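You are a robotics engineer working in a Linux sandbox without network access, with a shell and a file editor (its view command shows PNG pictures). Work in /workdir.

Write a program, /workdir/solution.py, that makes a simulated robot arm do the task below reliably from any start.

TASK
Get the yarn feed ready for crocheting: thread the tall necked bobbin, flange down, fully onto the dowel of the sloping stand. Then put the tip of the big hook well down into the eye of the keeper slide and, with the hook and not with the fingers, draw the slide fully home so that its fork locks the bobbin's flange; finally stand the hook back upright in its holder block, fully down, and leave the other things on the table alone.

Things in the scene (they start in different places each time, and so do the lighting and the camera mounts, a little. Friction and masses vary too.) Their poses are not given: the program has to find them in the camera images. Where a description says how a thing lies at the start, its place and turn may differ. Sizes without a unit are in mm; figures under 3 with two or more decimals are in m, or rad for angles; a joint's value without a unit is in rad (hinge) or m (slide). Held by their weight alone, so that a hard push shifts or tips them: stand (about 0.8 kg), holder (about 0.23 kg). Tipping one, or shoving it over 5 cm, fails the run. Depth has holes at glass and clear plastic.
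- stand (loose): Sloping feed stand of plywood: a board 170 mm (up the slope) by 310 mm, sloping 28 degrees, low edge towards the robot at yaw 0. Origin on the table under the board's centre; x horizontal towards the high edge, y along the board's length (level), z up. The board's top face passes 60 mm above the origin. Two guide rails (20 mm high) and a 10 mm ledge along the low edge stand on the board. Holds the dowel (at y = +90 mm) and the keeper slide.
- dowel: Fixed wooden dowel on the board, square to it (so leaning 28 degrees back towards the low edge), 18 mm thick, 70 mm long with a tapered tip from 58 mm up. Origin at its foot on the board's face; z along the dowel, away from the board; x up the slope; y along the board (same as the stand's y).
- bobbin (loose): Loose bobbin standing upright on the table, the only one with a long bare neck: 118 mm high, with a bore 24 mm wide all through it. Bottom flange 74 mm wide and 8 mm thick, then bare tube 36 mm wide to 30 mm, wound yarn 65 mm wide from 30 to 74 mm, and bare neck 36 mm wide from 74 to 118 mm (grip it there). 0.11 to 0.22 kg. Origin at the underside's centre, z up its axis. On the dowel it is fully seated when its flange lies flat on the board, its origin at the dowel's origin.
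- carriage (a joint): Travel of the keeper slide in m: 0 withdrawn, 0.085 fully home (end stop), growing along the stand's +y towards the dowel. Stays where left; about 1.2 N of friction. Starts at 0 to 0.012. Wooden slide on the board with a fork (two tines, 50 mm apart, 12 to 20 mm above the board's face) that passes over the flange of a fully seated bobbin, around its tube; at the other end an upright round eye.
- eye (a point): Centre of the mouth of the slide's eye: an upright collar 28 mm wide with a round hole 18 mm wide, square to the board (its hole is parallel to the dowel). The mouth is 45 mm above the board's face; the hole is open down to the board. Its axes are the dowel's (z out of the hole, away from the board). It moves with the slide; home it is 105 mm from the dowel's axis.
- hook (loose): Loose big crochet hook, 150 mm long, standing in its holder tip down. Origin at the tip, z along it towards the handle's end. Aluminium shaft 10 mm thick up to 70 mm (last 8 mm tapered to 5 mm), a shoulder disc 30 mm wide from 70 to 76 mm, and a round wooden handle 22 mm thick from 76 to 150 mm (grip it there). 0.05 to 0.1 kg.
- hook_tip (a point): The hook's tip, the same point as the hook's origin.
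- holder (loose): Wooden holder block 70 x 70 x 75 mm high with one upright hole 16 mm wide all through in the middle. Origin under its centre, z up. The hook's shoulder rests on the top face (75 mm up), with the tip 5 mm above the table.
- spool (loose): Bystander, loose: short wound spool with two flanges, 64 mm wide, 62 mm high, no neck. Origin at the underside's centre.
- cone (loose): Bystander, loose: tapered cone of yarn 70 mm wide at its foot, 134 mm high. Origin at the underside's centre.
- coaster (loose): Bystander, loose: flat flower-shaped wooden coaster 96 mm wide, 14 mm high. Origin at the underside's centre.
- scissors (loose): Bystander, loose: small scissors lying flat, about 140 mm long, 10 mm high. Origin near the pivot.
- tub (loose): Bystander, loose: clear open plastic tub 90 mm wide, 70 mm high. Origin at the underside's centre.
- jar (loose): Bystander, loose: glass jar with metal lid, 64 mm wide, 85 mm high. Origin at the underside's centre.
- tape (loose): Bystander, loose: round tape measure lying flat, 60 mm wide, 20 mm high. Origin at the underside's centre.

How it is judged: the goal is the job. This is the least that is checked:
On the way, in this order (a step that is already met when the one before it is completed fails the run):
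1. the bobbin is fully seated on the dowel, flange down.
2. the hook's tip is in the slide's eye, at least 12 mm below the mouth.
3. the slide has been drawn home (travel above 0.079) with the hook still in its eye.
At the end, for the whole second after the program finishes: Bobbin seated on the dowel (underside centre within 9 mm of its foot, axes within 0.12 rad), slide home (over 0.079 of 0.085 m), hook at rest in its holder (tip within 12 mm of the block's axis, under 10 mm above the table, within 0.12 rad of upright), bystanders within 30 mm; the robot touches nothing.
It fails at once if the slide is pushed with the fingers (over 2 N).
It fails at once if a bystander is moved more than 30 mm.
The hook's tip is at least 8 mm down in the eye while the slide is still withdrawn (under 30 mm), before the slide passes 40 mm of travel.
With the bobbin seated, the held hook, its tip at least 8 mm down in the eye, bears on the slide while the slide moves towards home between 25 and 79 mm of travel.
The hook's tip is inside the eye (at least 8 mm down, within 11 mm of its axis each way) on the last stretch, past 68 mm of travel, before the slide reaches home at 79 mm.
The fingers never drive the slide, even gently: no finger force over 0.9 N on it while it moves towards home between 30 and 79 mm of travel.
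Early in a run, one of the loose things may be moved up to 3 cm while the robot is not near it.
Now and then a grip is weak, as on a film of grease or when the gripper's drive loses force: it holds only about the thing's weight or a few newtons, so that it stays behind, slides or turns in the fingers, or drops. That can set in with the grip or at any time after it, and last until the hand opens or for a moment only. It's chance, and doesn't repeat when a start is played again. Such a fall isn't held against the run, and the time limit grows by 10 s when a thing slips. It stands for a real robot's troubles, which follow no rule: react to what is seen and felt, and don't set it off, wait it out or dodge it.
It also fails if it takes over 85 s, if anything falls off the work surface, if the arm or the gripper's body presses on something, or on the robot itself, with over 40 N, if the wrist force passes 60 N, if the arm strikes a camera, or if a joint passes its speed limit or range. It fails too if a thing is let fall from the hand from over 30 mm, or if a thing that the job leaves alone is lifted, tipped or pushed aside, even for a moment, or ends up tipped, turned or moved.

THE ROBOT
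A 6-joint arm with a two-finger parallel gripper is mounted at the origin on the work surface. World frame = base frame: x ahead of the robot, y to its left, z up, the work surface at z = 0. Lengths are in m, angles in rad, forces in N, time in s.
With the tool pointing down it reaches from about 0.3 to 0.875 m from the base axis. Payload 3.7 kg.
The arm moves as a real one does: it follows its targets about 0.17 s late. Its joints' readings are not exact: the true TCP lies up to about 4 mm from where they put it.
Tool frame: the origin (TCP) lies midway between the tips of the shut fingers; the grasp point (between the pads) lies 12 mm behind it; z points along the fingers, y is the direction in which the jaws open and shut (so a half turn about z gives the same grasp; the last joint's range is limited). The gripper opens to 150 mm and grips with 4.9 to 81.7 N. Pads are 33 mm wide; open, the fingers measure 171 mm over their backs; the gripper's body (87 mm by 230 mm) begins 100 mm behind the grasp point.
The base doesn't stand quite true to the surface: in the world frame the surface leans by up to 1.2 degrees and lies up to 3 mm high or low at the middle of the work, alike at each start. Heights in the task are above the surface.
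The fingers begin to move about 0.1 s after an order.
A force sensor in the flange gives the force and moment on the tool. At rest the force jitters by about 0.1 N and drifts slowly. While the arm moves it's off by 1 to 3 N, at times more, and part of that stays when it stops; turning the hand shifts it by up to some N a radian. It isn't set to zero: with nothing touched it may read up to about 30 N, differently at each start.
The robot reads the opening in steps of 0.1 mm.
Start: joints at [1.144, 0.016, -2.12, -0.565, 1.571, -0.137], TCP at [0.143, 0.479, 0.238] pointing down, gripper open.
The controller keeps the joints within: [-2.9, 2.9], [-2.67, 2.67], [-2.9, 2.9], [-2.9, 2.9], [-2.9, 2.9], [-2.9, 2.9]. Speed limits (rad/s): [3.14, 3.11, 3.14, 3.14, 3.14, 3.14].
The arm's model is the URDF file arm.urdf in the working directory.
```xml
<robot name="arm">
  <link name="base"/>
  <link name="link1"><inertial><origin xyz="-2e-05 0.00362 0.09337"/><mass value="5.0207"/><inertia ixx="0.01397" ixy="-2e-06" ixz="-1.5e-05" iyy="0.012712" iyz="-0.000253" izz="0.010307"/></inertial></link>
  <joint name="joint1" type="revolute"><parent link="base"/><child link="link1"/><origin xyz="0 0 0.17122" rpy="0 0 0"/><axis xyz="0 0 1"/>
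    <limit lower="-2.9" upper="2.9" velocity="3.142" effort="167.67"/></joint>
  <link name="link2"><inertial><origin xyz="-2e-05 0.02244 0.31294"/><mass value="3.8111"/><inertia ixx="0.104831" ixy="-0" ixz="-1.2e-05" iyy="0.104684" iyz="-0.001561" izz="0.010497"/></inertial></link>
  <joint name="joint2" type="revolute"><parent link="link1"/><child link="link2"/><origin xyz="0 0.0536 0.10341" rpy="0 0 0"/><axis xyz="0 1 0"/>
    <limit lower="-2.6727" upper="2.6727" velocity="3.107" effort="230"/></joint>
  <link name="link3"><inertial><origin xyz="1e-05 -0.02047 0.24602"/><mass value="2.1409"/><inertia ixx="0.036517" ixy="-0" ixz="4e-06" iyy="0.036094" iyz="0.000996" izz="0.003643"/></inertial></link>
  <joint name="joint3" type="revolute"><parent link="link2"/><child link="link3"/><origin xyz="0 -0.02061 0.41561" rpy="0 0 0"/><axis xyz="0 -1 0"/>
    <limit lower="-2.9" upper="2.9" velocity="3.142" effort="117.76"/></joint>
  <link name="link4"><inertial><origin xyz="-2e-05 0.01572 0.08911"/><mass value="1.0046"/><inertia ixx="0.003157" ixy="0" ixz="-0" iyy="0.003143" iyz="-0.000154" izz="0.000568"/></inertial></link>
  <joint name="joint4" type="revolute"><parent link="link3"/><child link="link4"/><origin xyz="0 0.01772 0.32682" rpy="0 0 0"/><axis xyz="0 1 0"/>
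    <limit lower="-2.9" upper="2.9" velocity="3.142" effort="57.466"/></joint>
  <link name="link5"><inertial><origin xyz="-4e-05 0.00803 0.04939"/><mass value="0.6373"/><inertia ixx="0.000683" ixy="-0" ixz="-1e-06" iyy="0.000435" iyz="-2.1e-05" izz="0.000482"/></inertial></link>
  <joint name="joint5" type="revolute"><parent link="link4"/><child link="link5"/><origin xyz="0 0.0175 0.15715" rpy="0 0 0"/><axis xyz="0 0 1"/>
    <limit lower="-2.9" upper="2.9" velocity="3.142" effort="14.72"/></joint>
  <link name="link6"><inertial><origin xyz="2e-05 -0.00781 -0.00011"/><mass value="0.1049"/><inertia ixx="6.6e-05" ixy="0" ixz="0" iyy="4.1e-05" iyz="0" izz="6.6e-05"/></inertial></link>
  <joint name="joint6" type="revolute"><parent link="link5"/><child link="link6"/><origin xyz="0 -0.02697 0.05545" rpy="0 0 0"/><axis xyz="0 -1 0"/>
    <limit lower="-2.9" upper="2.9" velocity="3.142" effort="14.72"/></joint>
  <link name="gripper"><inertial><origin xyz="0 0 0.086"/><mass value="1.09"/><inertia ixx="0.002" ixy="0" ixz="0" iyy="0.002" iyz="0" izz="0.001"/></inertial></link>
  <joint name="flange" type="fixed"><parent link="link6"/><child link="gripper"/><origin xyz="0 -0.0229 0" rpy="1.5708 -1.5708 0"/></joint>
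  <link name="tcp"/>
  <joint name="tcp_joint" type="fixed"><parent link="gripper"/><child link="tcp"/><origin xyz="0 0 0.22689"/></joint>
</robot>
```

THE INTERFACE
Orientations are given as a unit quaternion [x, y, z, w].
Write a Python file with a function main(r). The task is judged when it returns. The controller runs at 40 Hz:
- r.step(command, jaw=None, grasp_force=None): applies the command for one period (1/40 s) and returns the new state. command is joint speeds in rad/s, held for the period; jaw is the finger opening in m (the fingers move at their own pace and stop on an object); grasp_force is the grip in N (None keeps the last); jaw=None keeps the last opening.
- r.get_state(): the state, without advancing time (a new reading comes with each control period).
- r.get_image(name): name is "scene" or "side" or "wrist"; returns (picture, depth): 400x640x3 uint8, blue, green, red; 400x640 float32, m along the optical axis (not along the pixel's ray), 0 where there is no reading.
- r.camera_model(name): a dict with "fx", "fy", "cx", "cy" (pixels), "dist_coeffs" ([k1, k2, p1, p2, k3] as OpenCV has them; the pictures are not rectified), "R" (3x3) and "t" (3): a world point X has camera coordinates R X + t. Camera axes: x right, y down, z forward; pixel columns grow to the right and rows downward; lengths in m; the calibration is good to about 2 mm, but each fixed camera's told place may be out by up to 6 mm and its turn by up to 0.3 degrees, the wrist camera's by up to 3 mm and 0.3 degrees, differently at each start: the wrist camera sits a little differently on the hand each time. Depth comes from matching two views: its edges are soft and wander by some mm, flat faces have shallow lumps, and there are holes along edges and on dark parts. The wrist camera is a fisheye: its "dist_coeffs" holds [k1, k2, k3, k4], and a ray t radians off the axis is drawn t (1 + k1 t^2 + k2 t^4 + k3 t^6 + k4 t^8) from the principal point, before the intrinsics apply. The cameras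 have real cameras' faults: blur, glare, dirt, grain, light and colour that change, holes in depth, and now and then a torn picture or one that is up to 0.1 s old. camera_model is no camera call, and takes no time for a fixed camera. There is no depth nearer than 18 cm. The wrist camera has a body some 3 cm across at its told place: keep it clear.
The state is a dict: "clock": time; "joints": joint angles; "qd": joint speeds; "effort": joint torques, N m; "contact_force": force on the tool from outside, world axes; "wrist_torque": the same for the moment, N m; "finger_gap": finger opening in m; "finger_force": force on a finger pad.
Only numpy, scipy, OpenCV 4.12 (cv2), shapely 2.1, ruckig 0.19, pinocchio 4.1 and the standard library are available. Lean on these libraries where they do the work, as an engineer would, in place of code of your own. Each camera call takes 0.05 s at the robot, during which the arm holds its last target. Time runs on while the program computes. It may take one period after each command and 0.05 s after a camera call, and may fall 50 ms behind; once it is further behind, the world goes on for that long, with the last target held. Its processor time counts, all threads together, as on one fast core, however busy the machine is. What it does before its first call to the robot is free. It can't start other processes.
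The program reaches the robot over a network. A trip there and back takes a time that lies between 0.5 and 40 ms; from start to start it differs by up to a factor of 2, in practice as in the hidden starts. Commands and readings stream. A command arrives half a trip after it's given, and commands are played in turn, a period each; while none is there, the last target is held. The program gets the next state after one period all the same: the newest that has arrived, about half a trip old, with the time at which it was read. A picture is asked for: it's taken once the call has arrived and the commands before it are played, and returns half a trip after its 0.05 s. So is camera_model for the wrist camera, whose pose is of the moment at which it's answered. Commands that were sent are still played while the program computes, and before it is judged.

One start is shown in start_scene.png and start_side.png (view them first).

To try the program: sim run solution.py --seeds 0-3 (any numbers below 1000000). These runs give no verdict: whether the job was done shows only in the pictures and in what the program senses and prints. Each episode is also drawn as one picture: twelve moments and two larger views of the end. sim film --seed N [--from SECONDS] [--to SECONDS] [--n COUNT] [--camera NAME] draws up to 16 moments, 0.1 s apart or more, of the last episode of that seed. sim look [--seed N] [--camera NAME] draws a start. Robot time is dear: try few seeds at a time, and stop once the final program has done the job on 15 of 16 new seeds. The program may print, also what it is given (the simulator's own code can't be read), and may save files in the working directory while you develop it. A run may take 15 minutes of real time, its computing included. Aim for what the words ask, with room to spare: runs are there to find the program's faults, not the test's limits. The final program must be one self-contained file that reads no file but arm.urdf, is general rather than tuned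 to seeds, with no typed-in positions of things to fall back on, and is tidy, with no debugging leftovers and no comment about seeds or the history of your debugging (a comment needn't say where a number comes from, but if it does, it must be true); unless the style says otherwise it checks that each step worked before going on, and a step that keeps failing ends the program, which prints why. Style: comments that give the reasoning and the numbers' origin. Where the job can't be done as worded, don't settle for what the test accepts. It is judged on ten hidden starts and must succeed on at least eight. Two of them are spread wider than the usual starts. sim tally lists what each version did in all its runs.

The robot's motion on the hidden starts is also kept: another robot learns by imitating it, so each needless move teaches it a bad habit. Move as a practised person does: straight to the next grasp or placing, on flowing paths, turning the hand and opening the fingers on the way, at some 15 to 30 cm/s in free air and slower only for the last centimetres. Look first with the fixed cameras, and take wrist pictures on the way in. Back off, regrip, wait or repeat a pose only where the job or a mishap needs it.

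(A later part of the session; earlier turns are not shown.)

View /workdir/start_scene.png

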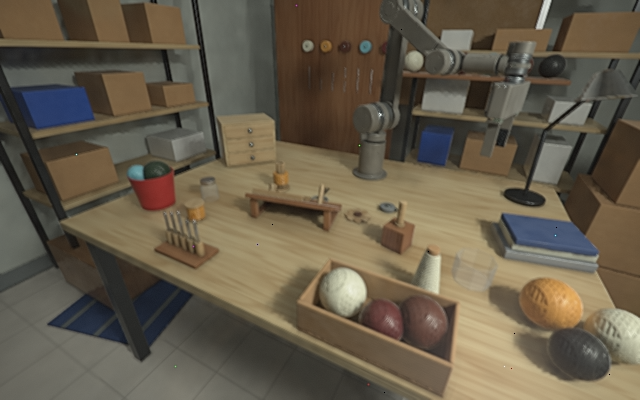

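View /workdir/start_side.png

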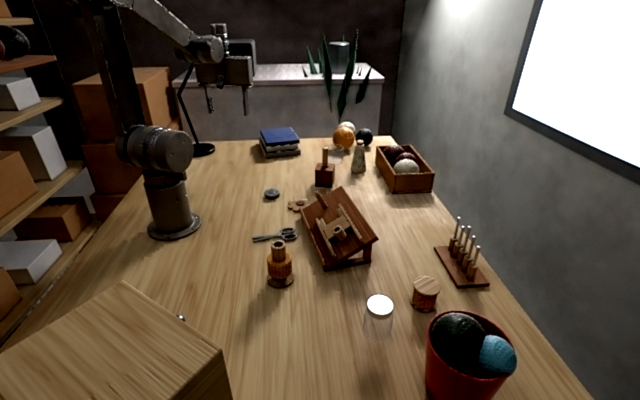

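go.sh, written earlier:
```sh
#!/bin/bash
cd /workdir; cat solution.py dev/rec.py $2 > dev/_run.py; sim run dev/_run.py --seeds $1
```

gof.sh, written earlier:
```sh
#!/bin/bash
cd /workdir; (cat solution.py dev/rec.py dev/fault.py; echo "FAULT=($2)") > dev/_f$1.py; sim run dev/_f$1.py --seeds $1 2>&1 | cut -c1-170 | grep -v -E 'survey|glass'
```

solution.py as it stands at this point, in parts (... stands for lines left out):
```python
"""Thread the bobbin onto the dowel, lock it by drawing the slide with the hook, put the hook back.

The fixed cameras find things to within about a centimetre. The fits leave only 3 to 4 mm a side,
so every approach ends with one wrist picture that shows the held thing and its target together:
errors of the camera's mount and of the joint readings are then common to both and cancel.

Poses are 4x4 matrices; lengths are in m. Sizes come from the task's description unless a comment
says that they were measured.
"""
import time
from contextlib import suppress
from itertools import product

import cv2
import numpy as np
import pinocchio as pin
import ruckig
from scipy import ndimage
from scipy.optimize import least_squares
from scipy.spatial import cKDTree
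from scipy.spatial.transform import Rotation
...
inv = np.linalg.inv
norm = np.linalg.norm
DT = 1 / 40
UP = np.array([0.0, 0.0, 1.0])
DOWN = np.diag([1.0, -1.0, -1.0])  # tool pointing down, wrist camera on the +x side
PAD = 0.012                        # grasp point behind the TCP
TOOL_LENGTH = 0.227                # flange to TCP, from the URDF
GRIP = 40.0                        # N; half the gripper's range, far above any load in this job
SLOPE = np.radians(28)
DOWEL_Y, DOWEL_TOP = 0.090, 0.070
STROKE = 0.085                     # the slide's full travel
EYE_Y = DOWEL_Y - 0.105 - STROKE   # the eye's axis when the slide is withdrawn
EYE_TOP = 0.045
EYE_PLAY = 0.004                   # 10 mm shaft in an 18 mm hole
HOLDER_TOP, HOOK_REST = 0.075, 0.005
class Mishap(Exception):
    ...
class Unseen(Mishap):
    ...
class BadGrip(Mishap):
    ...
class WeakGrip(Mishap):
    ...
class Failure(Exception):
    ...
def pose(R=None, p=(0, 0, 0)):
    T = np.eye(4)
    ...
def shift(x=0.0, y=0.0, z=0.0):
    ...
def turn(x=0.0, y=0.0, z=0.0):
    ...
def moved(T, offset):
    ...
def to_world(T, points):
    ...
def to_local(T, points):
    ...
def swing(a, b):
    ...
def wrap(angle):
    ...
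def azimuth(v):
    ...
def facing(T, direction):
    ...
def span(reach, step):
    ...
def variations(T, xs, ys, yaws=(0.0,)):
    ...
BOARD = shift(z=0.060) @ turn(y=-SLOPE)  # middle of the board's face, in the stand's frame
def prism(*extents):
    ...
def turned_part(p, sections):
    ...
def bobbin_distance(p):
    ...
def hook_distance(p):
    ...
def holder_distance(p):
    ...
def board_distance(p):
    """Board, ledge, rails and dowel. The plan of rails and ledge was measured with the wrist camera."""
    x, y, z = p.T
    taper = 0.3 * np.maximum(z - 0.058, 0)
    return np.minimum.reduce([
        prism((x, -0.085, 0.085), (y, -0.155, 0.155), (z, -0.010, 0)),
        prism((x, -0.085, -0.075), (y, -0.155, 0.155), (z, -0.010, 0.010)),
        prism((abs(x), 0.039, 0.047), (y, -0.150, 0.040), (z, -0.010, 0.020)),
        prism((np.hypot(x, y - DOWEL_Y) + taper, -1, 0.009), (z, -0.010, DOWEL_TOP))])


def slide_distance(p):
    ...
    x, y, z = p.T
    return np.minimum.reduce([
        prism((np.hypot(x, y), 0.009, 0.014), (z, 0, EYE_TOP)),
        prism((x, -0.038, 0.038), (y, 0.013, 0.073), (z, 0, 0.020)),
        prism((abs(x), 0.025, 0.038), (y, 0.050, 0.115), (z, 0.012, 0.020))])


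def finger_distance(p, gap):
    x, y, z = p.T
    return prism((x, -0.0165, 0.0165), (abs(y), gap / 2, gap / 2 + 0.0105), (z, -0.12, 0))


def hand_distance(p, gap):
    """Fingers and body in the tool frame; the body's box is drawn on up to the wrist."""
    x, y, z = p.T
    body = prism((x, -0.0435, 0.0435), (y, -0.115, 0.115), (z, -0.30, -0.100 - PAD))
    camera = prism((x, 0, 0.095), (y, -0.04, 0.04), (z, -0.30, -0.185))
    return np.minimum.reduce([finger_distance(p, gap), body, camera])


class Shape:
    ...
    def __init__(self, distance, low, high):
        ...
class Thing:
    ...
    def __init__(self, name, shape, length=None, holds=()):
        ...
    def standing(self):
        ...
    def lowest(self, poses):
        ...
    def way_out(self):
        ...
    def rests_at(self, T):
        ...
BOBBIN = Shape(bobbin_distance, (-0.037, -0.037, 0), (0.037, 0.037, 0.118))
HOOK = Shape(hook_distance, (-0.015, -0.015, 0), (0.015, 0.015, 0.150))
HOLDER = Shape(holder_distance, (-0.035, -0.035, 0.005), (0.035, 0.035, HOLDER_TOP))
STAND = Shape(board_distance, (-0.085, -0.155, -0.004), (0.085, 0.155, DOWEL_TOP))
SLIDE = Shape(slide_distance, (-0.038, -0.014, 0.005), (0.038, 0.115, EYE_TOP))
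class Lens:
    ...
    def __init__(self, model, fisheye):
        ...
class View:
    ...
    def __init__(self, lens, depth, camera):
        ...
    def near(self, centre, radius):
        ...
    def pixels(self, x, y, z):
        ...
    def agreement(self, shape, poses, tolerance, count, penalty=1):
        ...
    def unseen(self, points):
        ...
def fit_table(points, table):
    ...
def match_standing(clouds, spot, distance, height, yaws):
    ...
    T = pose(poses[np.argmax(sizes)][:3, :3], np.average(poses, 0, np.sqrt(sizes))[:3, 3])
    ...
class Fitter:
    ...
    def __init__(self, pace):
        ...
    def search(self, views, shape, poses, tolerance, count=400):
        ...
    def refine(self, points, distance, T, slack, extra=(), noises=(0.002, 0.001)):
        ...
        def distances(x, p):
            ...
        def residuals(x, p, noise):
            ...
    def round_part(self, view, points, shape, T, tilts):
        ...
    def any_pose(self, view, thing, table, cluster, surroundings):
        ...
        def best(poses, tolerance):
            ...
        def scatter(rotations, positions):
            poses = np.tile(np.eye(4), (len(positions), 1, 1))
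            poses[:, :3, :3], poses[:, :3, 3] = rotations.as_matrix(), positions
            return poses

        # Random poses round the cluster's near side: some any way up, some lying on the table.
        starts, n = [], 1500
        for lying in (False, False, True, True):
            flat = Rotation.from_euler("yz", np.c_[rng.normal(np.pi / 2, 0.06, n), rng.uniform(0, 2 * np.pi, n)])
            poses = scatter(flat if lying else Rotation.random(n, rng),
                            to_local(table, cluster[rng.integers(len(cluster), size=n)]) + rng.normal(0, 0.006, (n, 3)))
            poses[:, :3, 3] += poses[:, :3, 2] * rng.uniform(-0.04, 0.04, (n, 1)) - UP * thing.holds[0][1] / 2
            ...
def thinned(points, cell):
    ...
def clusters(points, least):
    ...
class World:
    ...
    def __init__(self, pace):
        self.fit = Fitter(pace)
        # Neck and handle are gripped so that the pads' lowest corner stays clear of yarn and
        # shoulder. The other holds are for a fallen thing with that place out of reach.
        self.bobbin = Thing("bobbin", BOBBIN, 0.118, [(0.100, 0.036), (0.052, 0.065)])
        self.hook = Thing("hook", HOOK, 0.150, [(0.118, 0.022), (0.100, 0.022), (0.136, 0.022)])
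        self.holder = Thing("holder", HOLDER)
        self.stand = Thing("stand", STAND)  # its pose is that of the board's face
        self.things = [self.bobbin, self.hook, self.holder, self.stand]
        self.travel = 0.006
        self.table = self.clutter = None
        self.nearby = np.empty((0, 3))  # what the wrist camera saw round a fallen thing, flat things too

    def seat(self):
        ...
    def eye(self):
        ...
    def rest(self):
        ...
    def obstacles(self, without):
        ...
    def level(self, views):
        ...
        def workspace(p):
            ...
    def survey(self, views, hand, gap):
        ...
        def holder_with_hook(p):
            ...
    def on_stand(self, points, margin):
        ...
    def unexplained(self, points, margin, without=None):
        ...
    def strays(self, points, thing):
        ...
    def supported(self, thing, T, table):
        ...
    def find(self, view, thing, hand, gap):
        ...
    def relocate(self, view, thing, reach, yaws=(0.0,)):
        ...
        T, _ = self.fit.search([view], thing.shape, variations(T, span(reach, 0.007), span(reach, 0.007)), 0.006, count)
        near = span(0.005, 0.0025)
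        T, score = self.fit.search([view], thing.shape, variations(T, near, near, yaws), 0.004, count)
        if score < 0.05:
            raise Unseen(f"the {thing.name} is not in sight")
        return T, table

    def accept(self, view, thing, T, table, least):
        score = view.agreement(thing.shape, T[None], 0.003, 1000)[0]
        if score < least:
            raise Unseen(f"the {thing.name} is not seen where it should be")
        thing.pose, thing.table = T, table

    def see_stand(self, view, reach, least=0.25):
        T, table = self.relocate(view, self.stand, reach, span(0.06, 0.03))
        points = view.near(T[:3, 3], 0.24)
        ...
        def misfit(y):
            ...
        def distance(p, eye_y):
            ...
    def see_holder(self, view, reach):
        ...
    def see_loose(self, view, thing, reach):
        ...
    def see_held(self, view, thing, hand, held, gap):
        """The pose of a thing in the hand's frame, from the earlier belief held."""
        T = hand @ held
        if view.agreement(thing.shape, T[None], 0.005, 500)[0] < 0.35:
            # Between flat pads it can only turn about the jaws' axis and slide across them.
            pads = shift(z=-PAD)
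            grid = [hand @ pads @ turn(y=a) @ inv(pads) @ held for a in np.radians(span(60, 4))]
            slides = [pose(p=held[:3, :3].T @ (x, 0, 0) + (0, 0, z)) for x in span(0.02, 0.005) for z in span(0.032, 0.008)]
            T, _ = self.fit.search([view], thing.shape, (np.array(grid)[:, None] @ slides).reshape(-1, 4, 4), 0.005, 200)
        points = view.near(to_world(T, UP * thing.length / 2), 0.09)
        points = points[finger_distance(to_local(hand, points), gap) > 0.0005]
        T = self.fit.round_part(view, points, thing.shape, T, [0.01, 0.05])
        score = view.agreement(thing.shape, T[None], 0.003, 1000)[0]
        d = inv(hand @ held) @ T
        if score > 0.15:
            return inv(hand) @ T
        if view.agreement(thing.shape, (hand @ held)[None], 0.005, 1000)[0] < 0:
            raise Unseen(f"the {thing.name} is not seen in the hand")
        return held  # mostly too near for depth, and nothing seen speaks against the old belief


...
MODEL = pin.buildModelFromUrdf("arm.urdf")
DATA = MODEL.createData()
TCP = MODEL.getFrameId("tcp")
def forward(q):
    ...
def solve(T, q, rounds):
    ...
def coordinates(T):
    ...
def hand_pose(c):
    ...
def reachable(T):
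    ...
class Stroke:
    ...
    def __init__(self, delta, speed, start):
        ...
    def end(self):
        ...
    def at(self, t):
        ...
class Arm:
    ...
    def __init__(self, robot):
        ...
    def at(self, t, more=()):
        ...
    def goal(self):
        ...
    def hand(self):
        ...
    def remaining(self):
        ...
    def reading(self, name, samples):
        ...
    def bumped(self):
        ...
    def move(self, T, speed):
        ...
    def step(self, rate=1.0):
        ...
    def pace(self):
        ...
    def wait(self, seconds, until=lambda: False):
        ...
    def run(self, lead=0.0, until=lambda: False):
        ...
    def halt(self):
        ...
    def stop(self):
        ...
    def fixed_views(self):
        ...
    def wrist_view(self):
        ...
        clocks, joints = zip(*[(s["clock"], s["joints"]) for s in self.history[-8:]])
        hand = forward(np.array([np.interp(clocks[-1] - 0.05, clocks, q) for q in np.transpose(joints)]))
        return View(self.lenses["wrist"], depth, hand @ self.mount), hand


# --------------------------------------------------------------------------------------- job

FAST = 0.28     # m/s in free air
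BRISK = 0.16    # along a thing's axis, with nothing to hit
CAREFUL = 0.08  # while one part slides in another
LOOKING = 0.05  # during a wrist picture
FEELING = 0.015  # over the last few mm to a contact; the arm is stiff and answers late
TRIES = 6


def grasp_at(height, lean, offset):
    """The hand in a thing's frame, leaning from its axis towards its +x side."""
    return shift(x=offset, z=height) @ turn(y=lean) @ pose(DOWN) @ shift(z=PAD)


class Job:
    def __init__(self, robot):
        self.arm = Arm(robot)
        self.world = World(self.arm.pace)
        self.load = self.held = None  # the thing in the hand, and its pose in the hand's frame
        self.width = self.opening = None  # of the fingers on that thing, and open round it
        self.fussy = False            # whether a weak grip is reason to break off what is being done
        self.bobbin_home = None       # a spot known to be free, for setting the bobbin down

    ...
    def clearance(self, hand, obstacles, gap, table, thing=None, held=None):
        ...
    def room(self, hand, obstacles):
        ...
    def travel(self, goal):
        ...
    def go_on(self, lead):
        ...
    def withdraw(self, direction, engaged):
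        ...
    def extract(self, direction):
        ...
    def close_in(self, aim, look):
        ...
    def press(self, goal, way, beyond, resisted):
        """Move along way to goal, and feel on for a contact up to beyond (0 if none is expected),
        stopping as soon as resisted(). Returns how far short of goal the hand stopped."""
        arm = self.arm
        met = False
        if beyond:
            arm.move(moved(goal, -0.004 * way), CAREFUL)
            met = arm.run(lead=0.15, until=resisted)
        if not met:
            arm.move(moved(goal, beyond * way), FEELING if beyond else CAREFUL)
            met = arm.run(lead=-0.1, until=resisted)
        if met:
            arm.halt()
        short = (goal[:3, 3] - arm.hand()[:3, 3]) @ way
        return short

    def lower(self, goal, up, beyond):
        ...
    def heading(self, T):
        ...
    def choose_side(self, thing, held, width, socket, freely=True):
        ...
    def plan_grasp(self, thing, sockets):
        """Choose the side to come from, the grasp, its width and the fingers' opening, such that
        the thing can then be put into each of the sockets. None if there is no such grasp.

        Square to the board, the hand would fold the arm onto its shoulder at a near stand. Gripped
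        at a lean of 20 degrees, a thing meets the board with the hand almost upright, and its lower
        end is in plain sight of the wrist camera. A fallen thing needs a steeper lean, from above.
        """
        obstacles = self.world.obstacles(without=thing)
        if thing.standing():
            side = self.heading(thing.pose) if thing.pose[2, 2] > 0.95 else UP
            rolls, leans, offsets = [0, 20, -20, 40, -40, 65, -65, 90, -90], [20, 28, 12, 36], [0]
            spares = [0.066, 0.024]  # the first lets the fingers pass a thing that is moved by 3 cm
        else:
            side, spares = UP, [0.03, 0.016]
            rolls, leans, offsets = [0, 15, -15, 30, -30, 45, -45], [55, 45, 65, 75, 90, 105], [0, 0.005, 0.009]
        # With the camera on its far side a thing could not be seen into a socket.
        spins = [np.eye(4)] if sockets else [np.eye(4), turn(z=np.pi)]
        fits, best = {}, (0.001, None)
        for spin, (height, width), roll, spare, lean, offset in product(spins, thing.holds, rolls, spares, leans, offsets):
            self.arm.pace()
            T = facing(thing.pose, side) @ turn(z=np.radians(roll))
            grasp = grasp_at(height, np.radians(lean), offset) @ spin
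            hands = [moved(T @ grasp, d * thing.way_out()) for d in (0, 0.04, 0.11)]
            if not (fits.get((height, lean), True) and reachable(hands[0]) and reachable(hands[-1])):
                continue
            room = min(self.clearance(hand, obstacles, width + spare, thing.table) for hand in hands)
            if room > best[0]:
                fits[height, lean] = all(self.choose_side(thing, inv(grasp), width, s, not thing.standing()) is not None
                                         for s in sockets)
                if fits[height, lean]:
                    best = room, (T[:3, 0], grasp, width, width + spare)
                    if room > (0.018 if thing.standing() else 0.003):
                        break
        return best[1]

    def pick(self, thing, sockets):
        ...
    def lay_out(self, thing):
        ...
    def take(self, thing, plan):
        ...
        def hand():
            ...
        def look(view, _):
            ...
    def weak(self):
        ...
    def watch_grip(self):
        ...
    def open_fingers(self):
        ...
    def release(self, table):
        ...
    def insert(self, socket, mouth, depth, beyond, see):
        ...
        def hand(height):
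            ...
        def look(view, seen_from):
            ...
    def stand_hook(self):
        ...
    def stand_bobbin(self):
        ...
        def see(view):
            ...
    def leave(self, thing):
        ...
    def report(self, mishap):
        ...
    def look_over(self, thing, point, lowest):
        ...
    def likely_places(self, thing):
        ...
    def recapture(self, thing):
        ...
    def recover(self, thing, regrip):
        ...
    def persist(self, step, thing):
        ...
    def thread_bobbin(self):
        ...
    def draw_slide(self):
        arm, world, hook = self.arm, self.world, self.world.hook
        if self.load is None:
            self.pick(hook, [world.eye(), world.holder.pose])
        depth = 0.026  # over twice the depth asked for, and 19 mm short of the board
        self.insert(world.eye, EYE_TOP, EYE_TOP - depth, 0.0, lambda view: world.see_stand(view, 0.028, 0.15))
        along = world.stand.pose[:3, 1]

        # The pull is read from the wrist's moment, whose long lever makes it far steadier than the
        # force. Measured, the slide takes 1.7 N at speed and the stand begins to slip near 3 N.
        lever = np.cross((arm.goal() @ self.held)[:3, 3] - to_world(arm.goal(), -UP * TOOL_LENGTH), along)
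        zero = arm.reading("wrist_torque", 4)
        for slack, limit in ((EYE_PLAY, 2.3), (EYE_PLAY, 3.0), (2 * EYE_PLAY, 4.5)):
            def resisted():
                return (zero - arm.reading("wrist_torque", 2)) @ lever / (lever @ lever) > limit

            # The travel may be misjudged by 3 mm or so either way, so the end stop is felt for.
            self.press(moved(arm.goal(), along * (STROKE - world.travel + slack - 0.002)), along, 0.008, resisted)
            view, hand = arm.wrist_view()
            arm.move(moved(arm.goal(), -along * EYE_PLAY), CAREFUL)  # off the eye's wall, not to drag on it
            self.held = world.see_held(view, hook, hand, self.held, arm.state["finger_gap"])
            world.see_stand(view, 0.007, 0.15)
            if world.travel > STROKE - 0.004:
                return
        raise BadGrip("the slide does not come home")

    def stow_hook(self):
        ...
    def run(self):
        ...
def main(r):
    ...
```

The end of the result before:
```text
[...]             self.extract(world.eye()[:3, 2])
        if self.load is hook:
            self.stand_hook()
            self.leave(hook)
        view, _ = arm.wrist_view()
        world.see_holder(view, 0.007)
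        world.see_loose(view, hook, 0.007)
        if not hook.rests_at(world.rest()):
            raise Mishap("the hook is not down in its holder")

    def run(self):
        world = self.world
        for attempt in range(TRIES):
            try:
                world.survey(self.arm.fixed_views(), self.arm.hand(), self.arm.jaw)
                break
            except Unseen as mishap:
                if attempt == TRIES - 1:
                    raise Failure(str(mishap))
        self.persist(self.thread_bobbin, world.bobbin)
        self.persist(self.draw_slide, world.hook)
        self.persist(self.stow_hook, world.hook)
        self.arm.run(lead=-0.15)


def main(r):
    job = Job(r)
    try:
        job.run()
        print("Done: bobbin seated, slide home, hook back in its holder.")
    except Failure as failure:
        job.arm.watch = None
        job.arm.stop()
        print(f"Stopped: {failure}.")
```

```bash
cd /workdir && python3 - <<'EOF'
s=open('solution.py').read()
def rep(a,b):
    global s
    assert s.count(a)==1,(a,s.count(a))
    s=s.replace(a,b)
rep("        d = inv(hand @ held) @ T\n        if score > 0.15:","        if score > 0.15:")
rep("        short = (goal[:3, 3] - arm.hand()[:3, 3]) @ way\n        return short\n","        return (goal[:3, 3] - arm.hand()[:3, 3]) @ way\n")
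rep('''Poses are 4x4 matrices; lengths are in m. Sizes come from the task's description unless a comment
says that they were measured.
''','''Poses are 4x4 matrices; lengths are in m. Sizes come from the task's description unless a comment
says otherwise. Margins, speeds and score thresholds are choices, tried out in simulation.
''')
rep('''    """Board, ledge, rails and dowel. The plan of rails and ledge was measured with the wrist camera."""''',
'''    """Board, ledge, rails and dowel. The plan of rails and ledge was measured with the wrist camera;
    the board's thickness and the dowel's rate of taper are estimates."""''')
rep('''    """Fingers and body in the tool frame; the body's box is drawn on up to the wrist."""''',
'''    """Fingers, body and wrist camera in the tool frame. The body's box is drawn on up to the wrist,
    and the camera's is a generous one round its told place."""''')
rep('''def finger_distance(p, gap):
''','''def finger_distance(p, gap):
    """Each finger is (171 - 150) / 2 mm thick."""
''')
rep("        self.travel = 0.006\n","        self.travel = 0.006  # middle of the slide's starting range, until the wrist camera has seen it\n")
rep('''FAST = 0.28     # m/s in free air
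BRISK = 0.16    # along a thing's axis, with nothing to hit
CAREFUL = 0.08  # while one part slides in another
LOOKING = 0.05  # during a wrist picture
FEELING = 0.015  # over the last few mm to a contact; the arm is stiff and answers late
TRIES = 6
''','''FAST = 0.28      # m/s in free air
BRISK = 0.16     # along a thing's axis, with nothing to hit
CAREFUL = 0.08   # while one part slides in another
LOOKING = 0.05   # during a wrist picture, which may be 0.1 s old: 5 mm along the line of approach
FEELING = 0.015  # over the last few mm to a contact: the arm's lag of 0.17 s is then under 3 mm
TRIES = 6        # for each step; one slip may use up two or three
''')
rep('''        self.load = self.held = None  # the thing in the hand, and its pose in the hand's frame
        self.width = self.opening = None  # of the fingers on that thing, and open round it
        self.fussy = False            # whether a weak grip is reason to break off what is being done
        self.bobbin_home = None       # a spot known to be free, for setting the bobbin down
''','''        self.load = self.held = None      # the thing in the hand, and its pose in the hand's frame
        self.width = self.opening = None  # of the fingers on that thing, and open round it
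        self.fussy = False                # whether a weak grip is reason to break off what is being done
        self.bobbin_home = None           # a spot known to be free, for setting the bobbin down
''')
rep('''    def accept(self, view, thing, T, table, least):
''','''    def accept(self, view, thing, T, table, least):
        """Keep a fit that scores at least so much. Measured, true fits score 0.35 to 0.75 in full
        view; less is asked where the hand or its load hides much of the thing."""
''')
rep('''            poses = scatter(flat if lying else Rotation.random(n, rng),
                            to_local(table, cluster[rng.integers(len(cluster), size=n)]) + rng.normal(0, 0.006, (n, 3)))
''','''            spots = to_local(table, cluster[rng.integers(len(cluster), size=n)]) + rng.normal(0, 0.006, (n, 3))
            poses = scatter(flat if lying else Rotation.random(n, rng), spots)
''')
rep('''            grid = [hand @ pads @ turn(y=a) @ inv(pads) @ held for a in np.radians(span(60, 4))]
            slides = [pose(p=held[:3, :3].T @ (x, 0, 0) + (0, 0, z)) for x in span(0.02, 0.005) for z in span(0.032, 0.008)]
            T, _ = self.fit.search([view], thing.shape, (np.array(grid)[:, None] @ slides).reshape(-1, 4, 4), 0.005, 200)
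''','''            turns = np.array([hand @ pads @ turn(y=a) @ inv(pads) @ held for a in np.radians(span(60, 4))])
            slides = [pose(p=held[:3, :3].T @ (x, 0, 0) + (0, 0, z))
                      for x in span(0.02, 0.005) for z in span(0.032, 0.008)]
            T, _ = self.fit.search([view], thing.shape, (turns[:, None] @ slides).reshape(-1, 4, 4), 0.005, 200)
''')
rep('''        for spin, (height, width), roll, spare, lean, offset in product(spins, thing.holds, rolls, spares, leans, offsets):
''','''        choices = product(spins, thing.holds, rolls, spares, leans, offsets)
        for spin, (height, width), roll, spare, lean, offset in choices:
''')
rep('''            if world.travel > STROKE - 0.004:
                return
''','''            if world.travel > STROKE - 0.004:
                print(f"At {arm.state['clock']:.1f} s the slide is home: {1000 * world.travel:.0f} mm of travel seen.")
                return
''')
open('solution.py','w').write(s)
EOF
awk 'length>120{print FILENAME":"FNR": "length}' solution.py; python3 -m pyflakes solution.py 2>&1 | head; cat dev/go.sh dev/gof.sh; ls dev; sim tally | tail -30
```

```text
solution.py:1219:9: local variable 'world' is assigned to but never used
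#!/bin/bash
cd /workdir; cat solution.py dev/rec.py $2 > dev/_run.py; sim run dev/_run.py --seeds $1
#!/bin/bash
cd /workdir; (cat solution.py dev/rec.py dev/fault.py; echo "FAULT=($2)") > dev/_f$1.py; sim run dev/_f$1.py --seeds $1 2>&1 | cut -c1-170 | grep -v -E 'survey|glass'
_f10.py
_f11.py
_f12.py
_f13.py
_f4.py
_f6.py
_f7.py
_f8.py
_f9.py
_run.py
base.py
fault.py
go.sh
gof.sh
k1.py
kin.py
plot.py
probe0.py
probe1.py
rec.py
t2.py
t3.py
t4.py
t5.py
t6.py
t7.py
t8.py
t9.py
t_fit.py
util.py
v1.py
v2.py
v3.py
v4.py
with_dbg.py
versions 1-9: 24 runs
version 10, dev/_f4.py: 1 runs, on seeds 4; peak wrist force 12 N, highest fall 80 mm, largest shift of a thing to be left alone 0 mm
version 11, dev/_f10.py: 1 runs, on seeds 10; peak wrist force 16 N, highest fall 0 mm, largest shift of a thing to be left alone 0 mm
version 12, dev/_f8.py: 1 runs, on seeds 8; peak wrist force 12 N, highest fall 71 mm, largest shift of a thing to be left alone 1 mm
version 13, dev/_f9.py: 1 runs, on seeds 9; peak wrist force 14 N, highest fall 72 mm, largest shift of a thing to be left alone 11 mm
version 14, dev/_f6.py: 1 runs, on seeds 6; peak wrist force 8 N, highest fall 151 mm, largest shift of a thing to be left alone 0 mm
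version 15, dev/_f8.py: 1 runs, on seeds 8; peak wrist force 14 N, highest fall 71 mm, largest shift of a thing to be left alone 0 mm
version 16, dev/_f11.py: 1 runs, on seeds 11; peak wrist force 68 N, highest fall 140 mm, largest shift of a thing to be left alone 8 mm
version 17, dev/_f6.py: 1 runs, on seeds 6; peak wrist force 14 N, highest fall 190 mm, largest shift of a thing to be left alone 0 mm
version 18, dev/_f11.py: 1 runs, on seeds 11; peak wrist force 17 N, highest fall 5 mm, largest shift of a thing to be left alone 0 mm
version 19, dev/_f8.py: 1 runs, on seeds 8; peak wrist force 13 N, highest fall 71 mm, largest shift of a thing to be left alone 2 mm
version 20, dev/_f13.py: 1 runs, on seeds 13; peak wrist force 13 N, highest fall 51 mm, largest shift of a thing to be left alone 0 mm
version 21, dev/_f12.py: 1 runs, on seeds 12; peak wrist force 15 N, highest fall 84 mm, largest shift of a thing to be left alone 0 mm
The program as it stands hasn't run.
```

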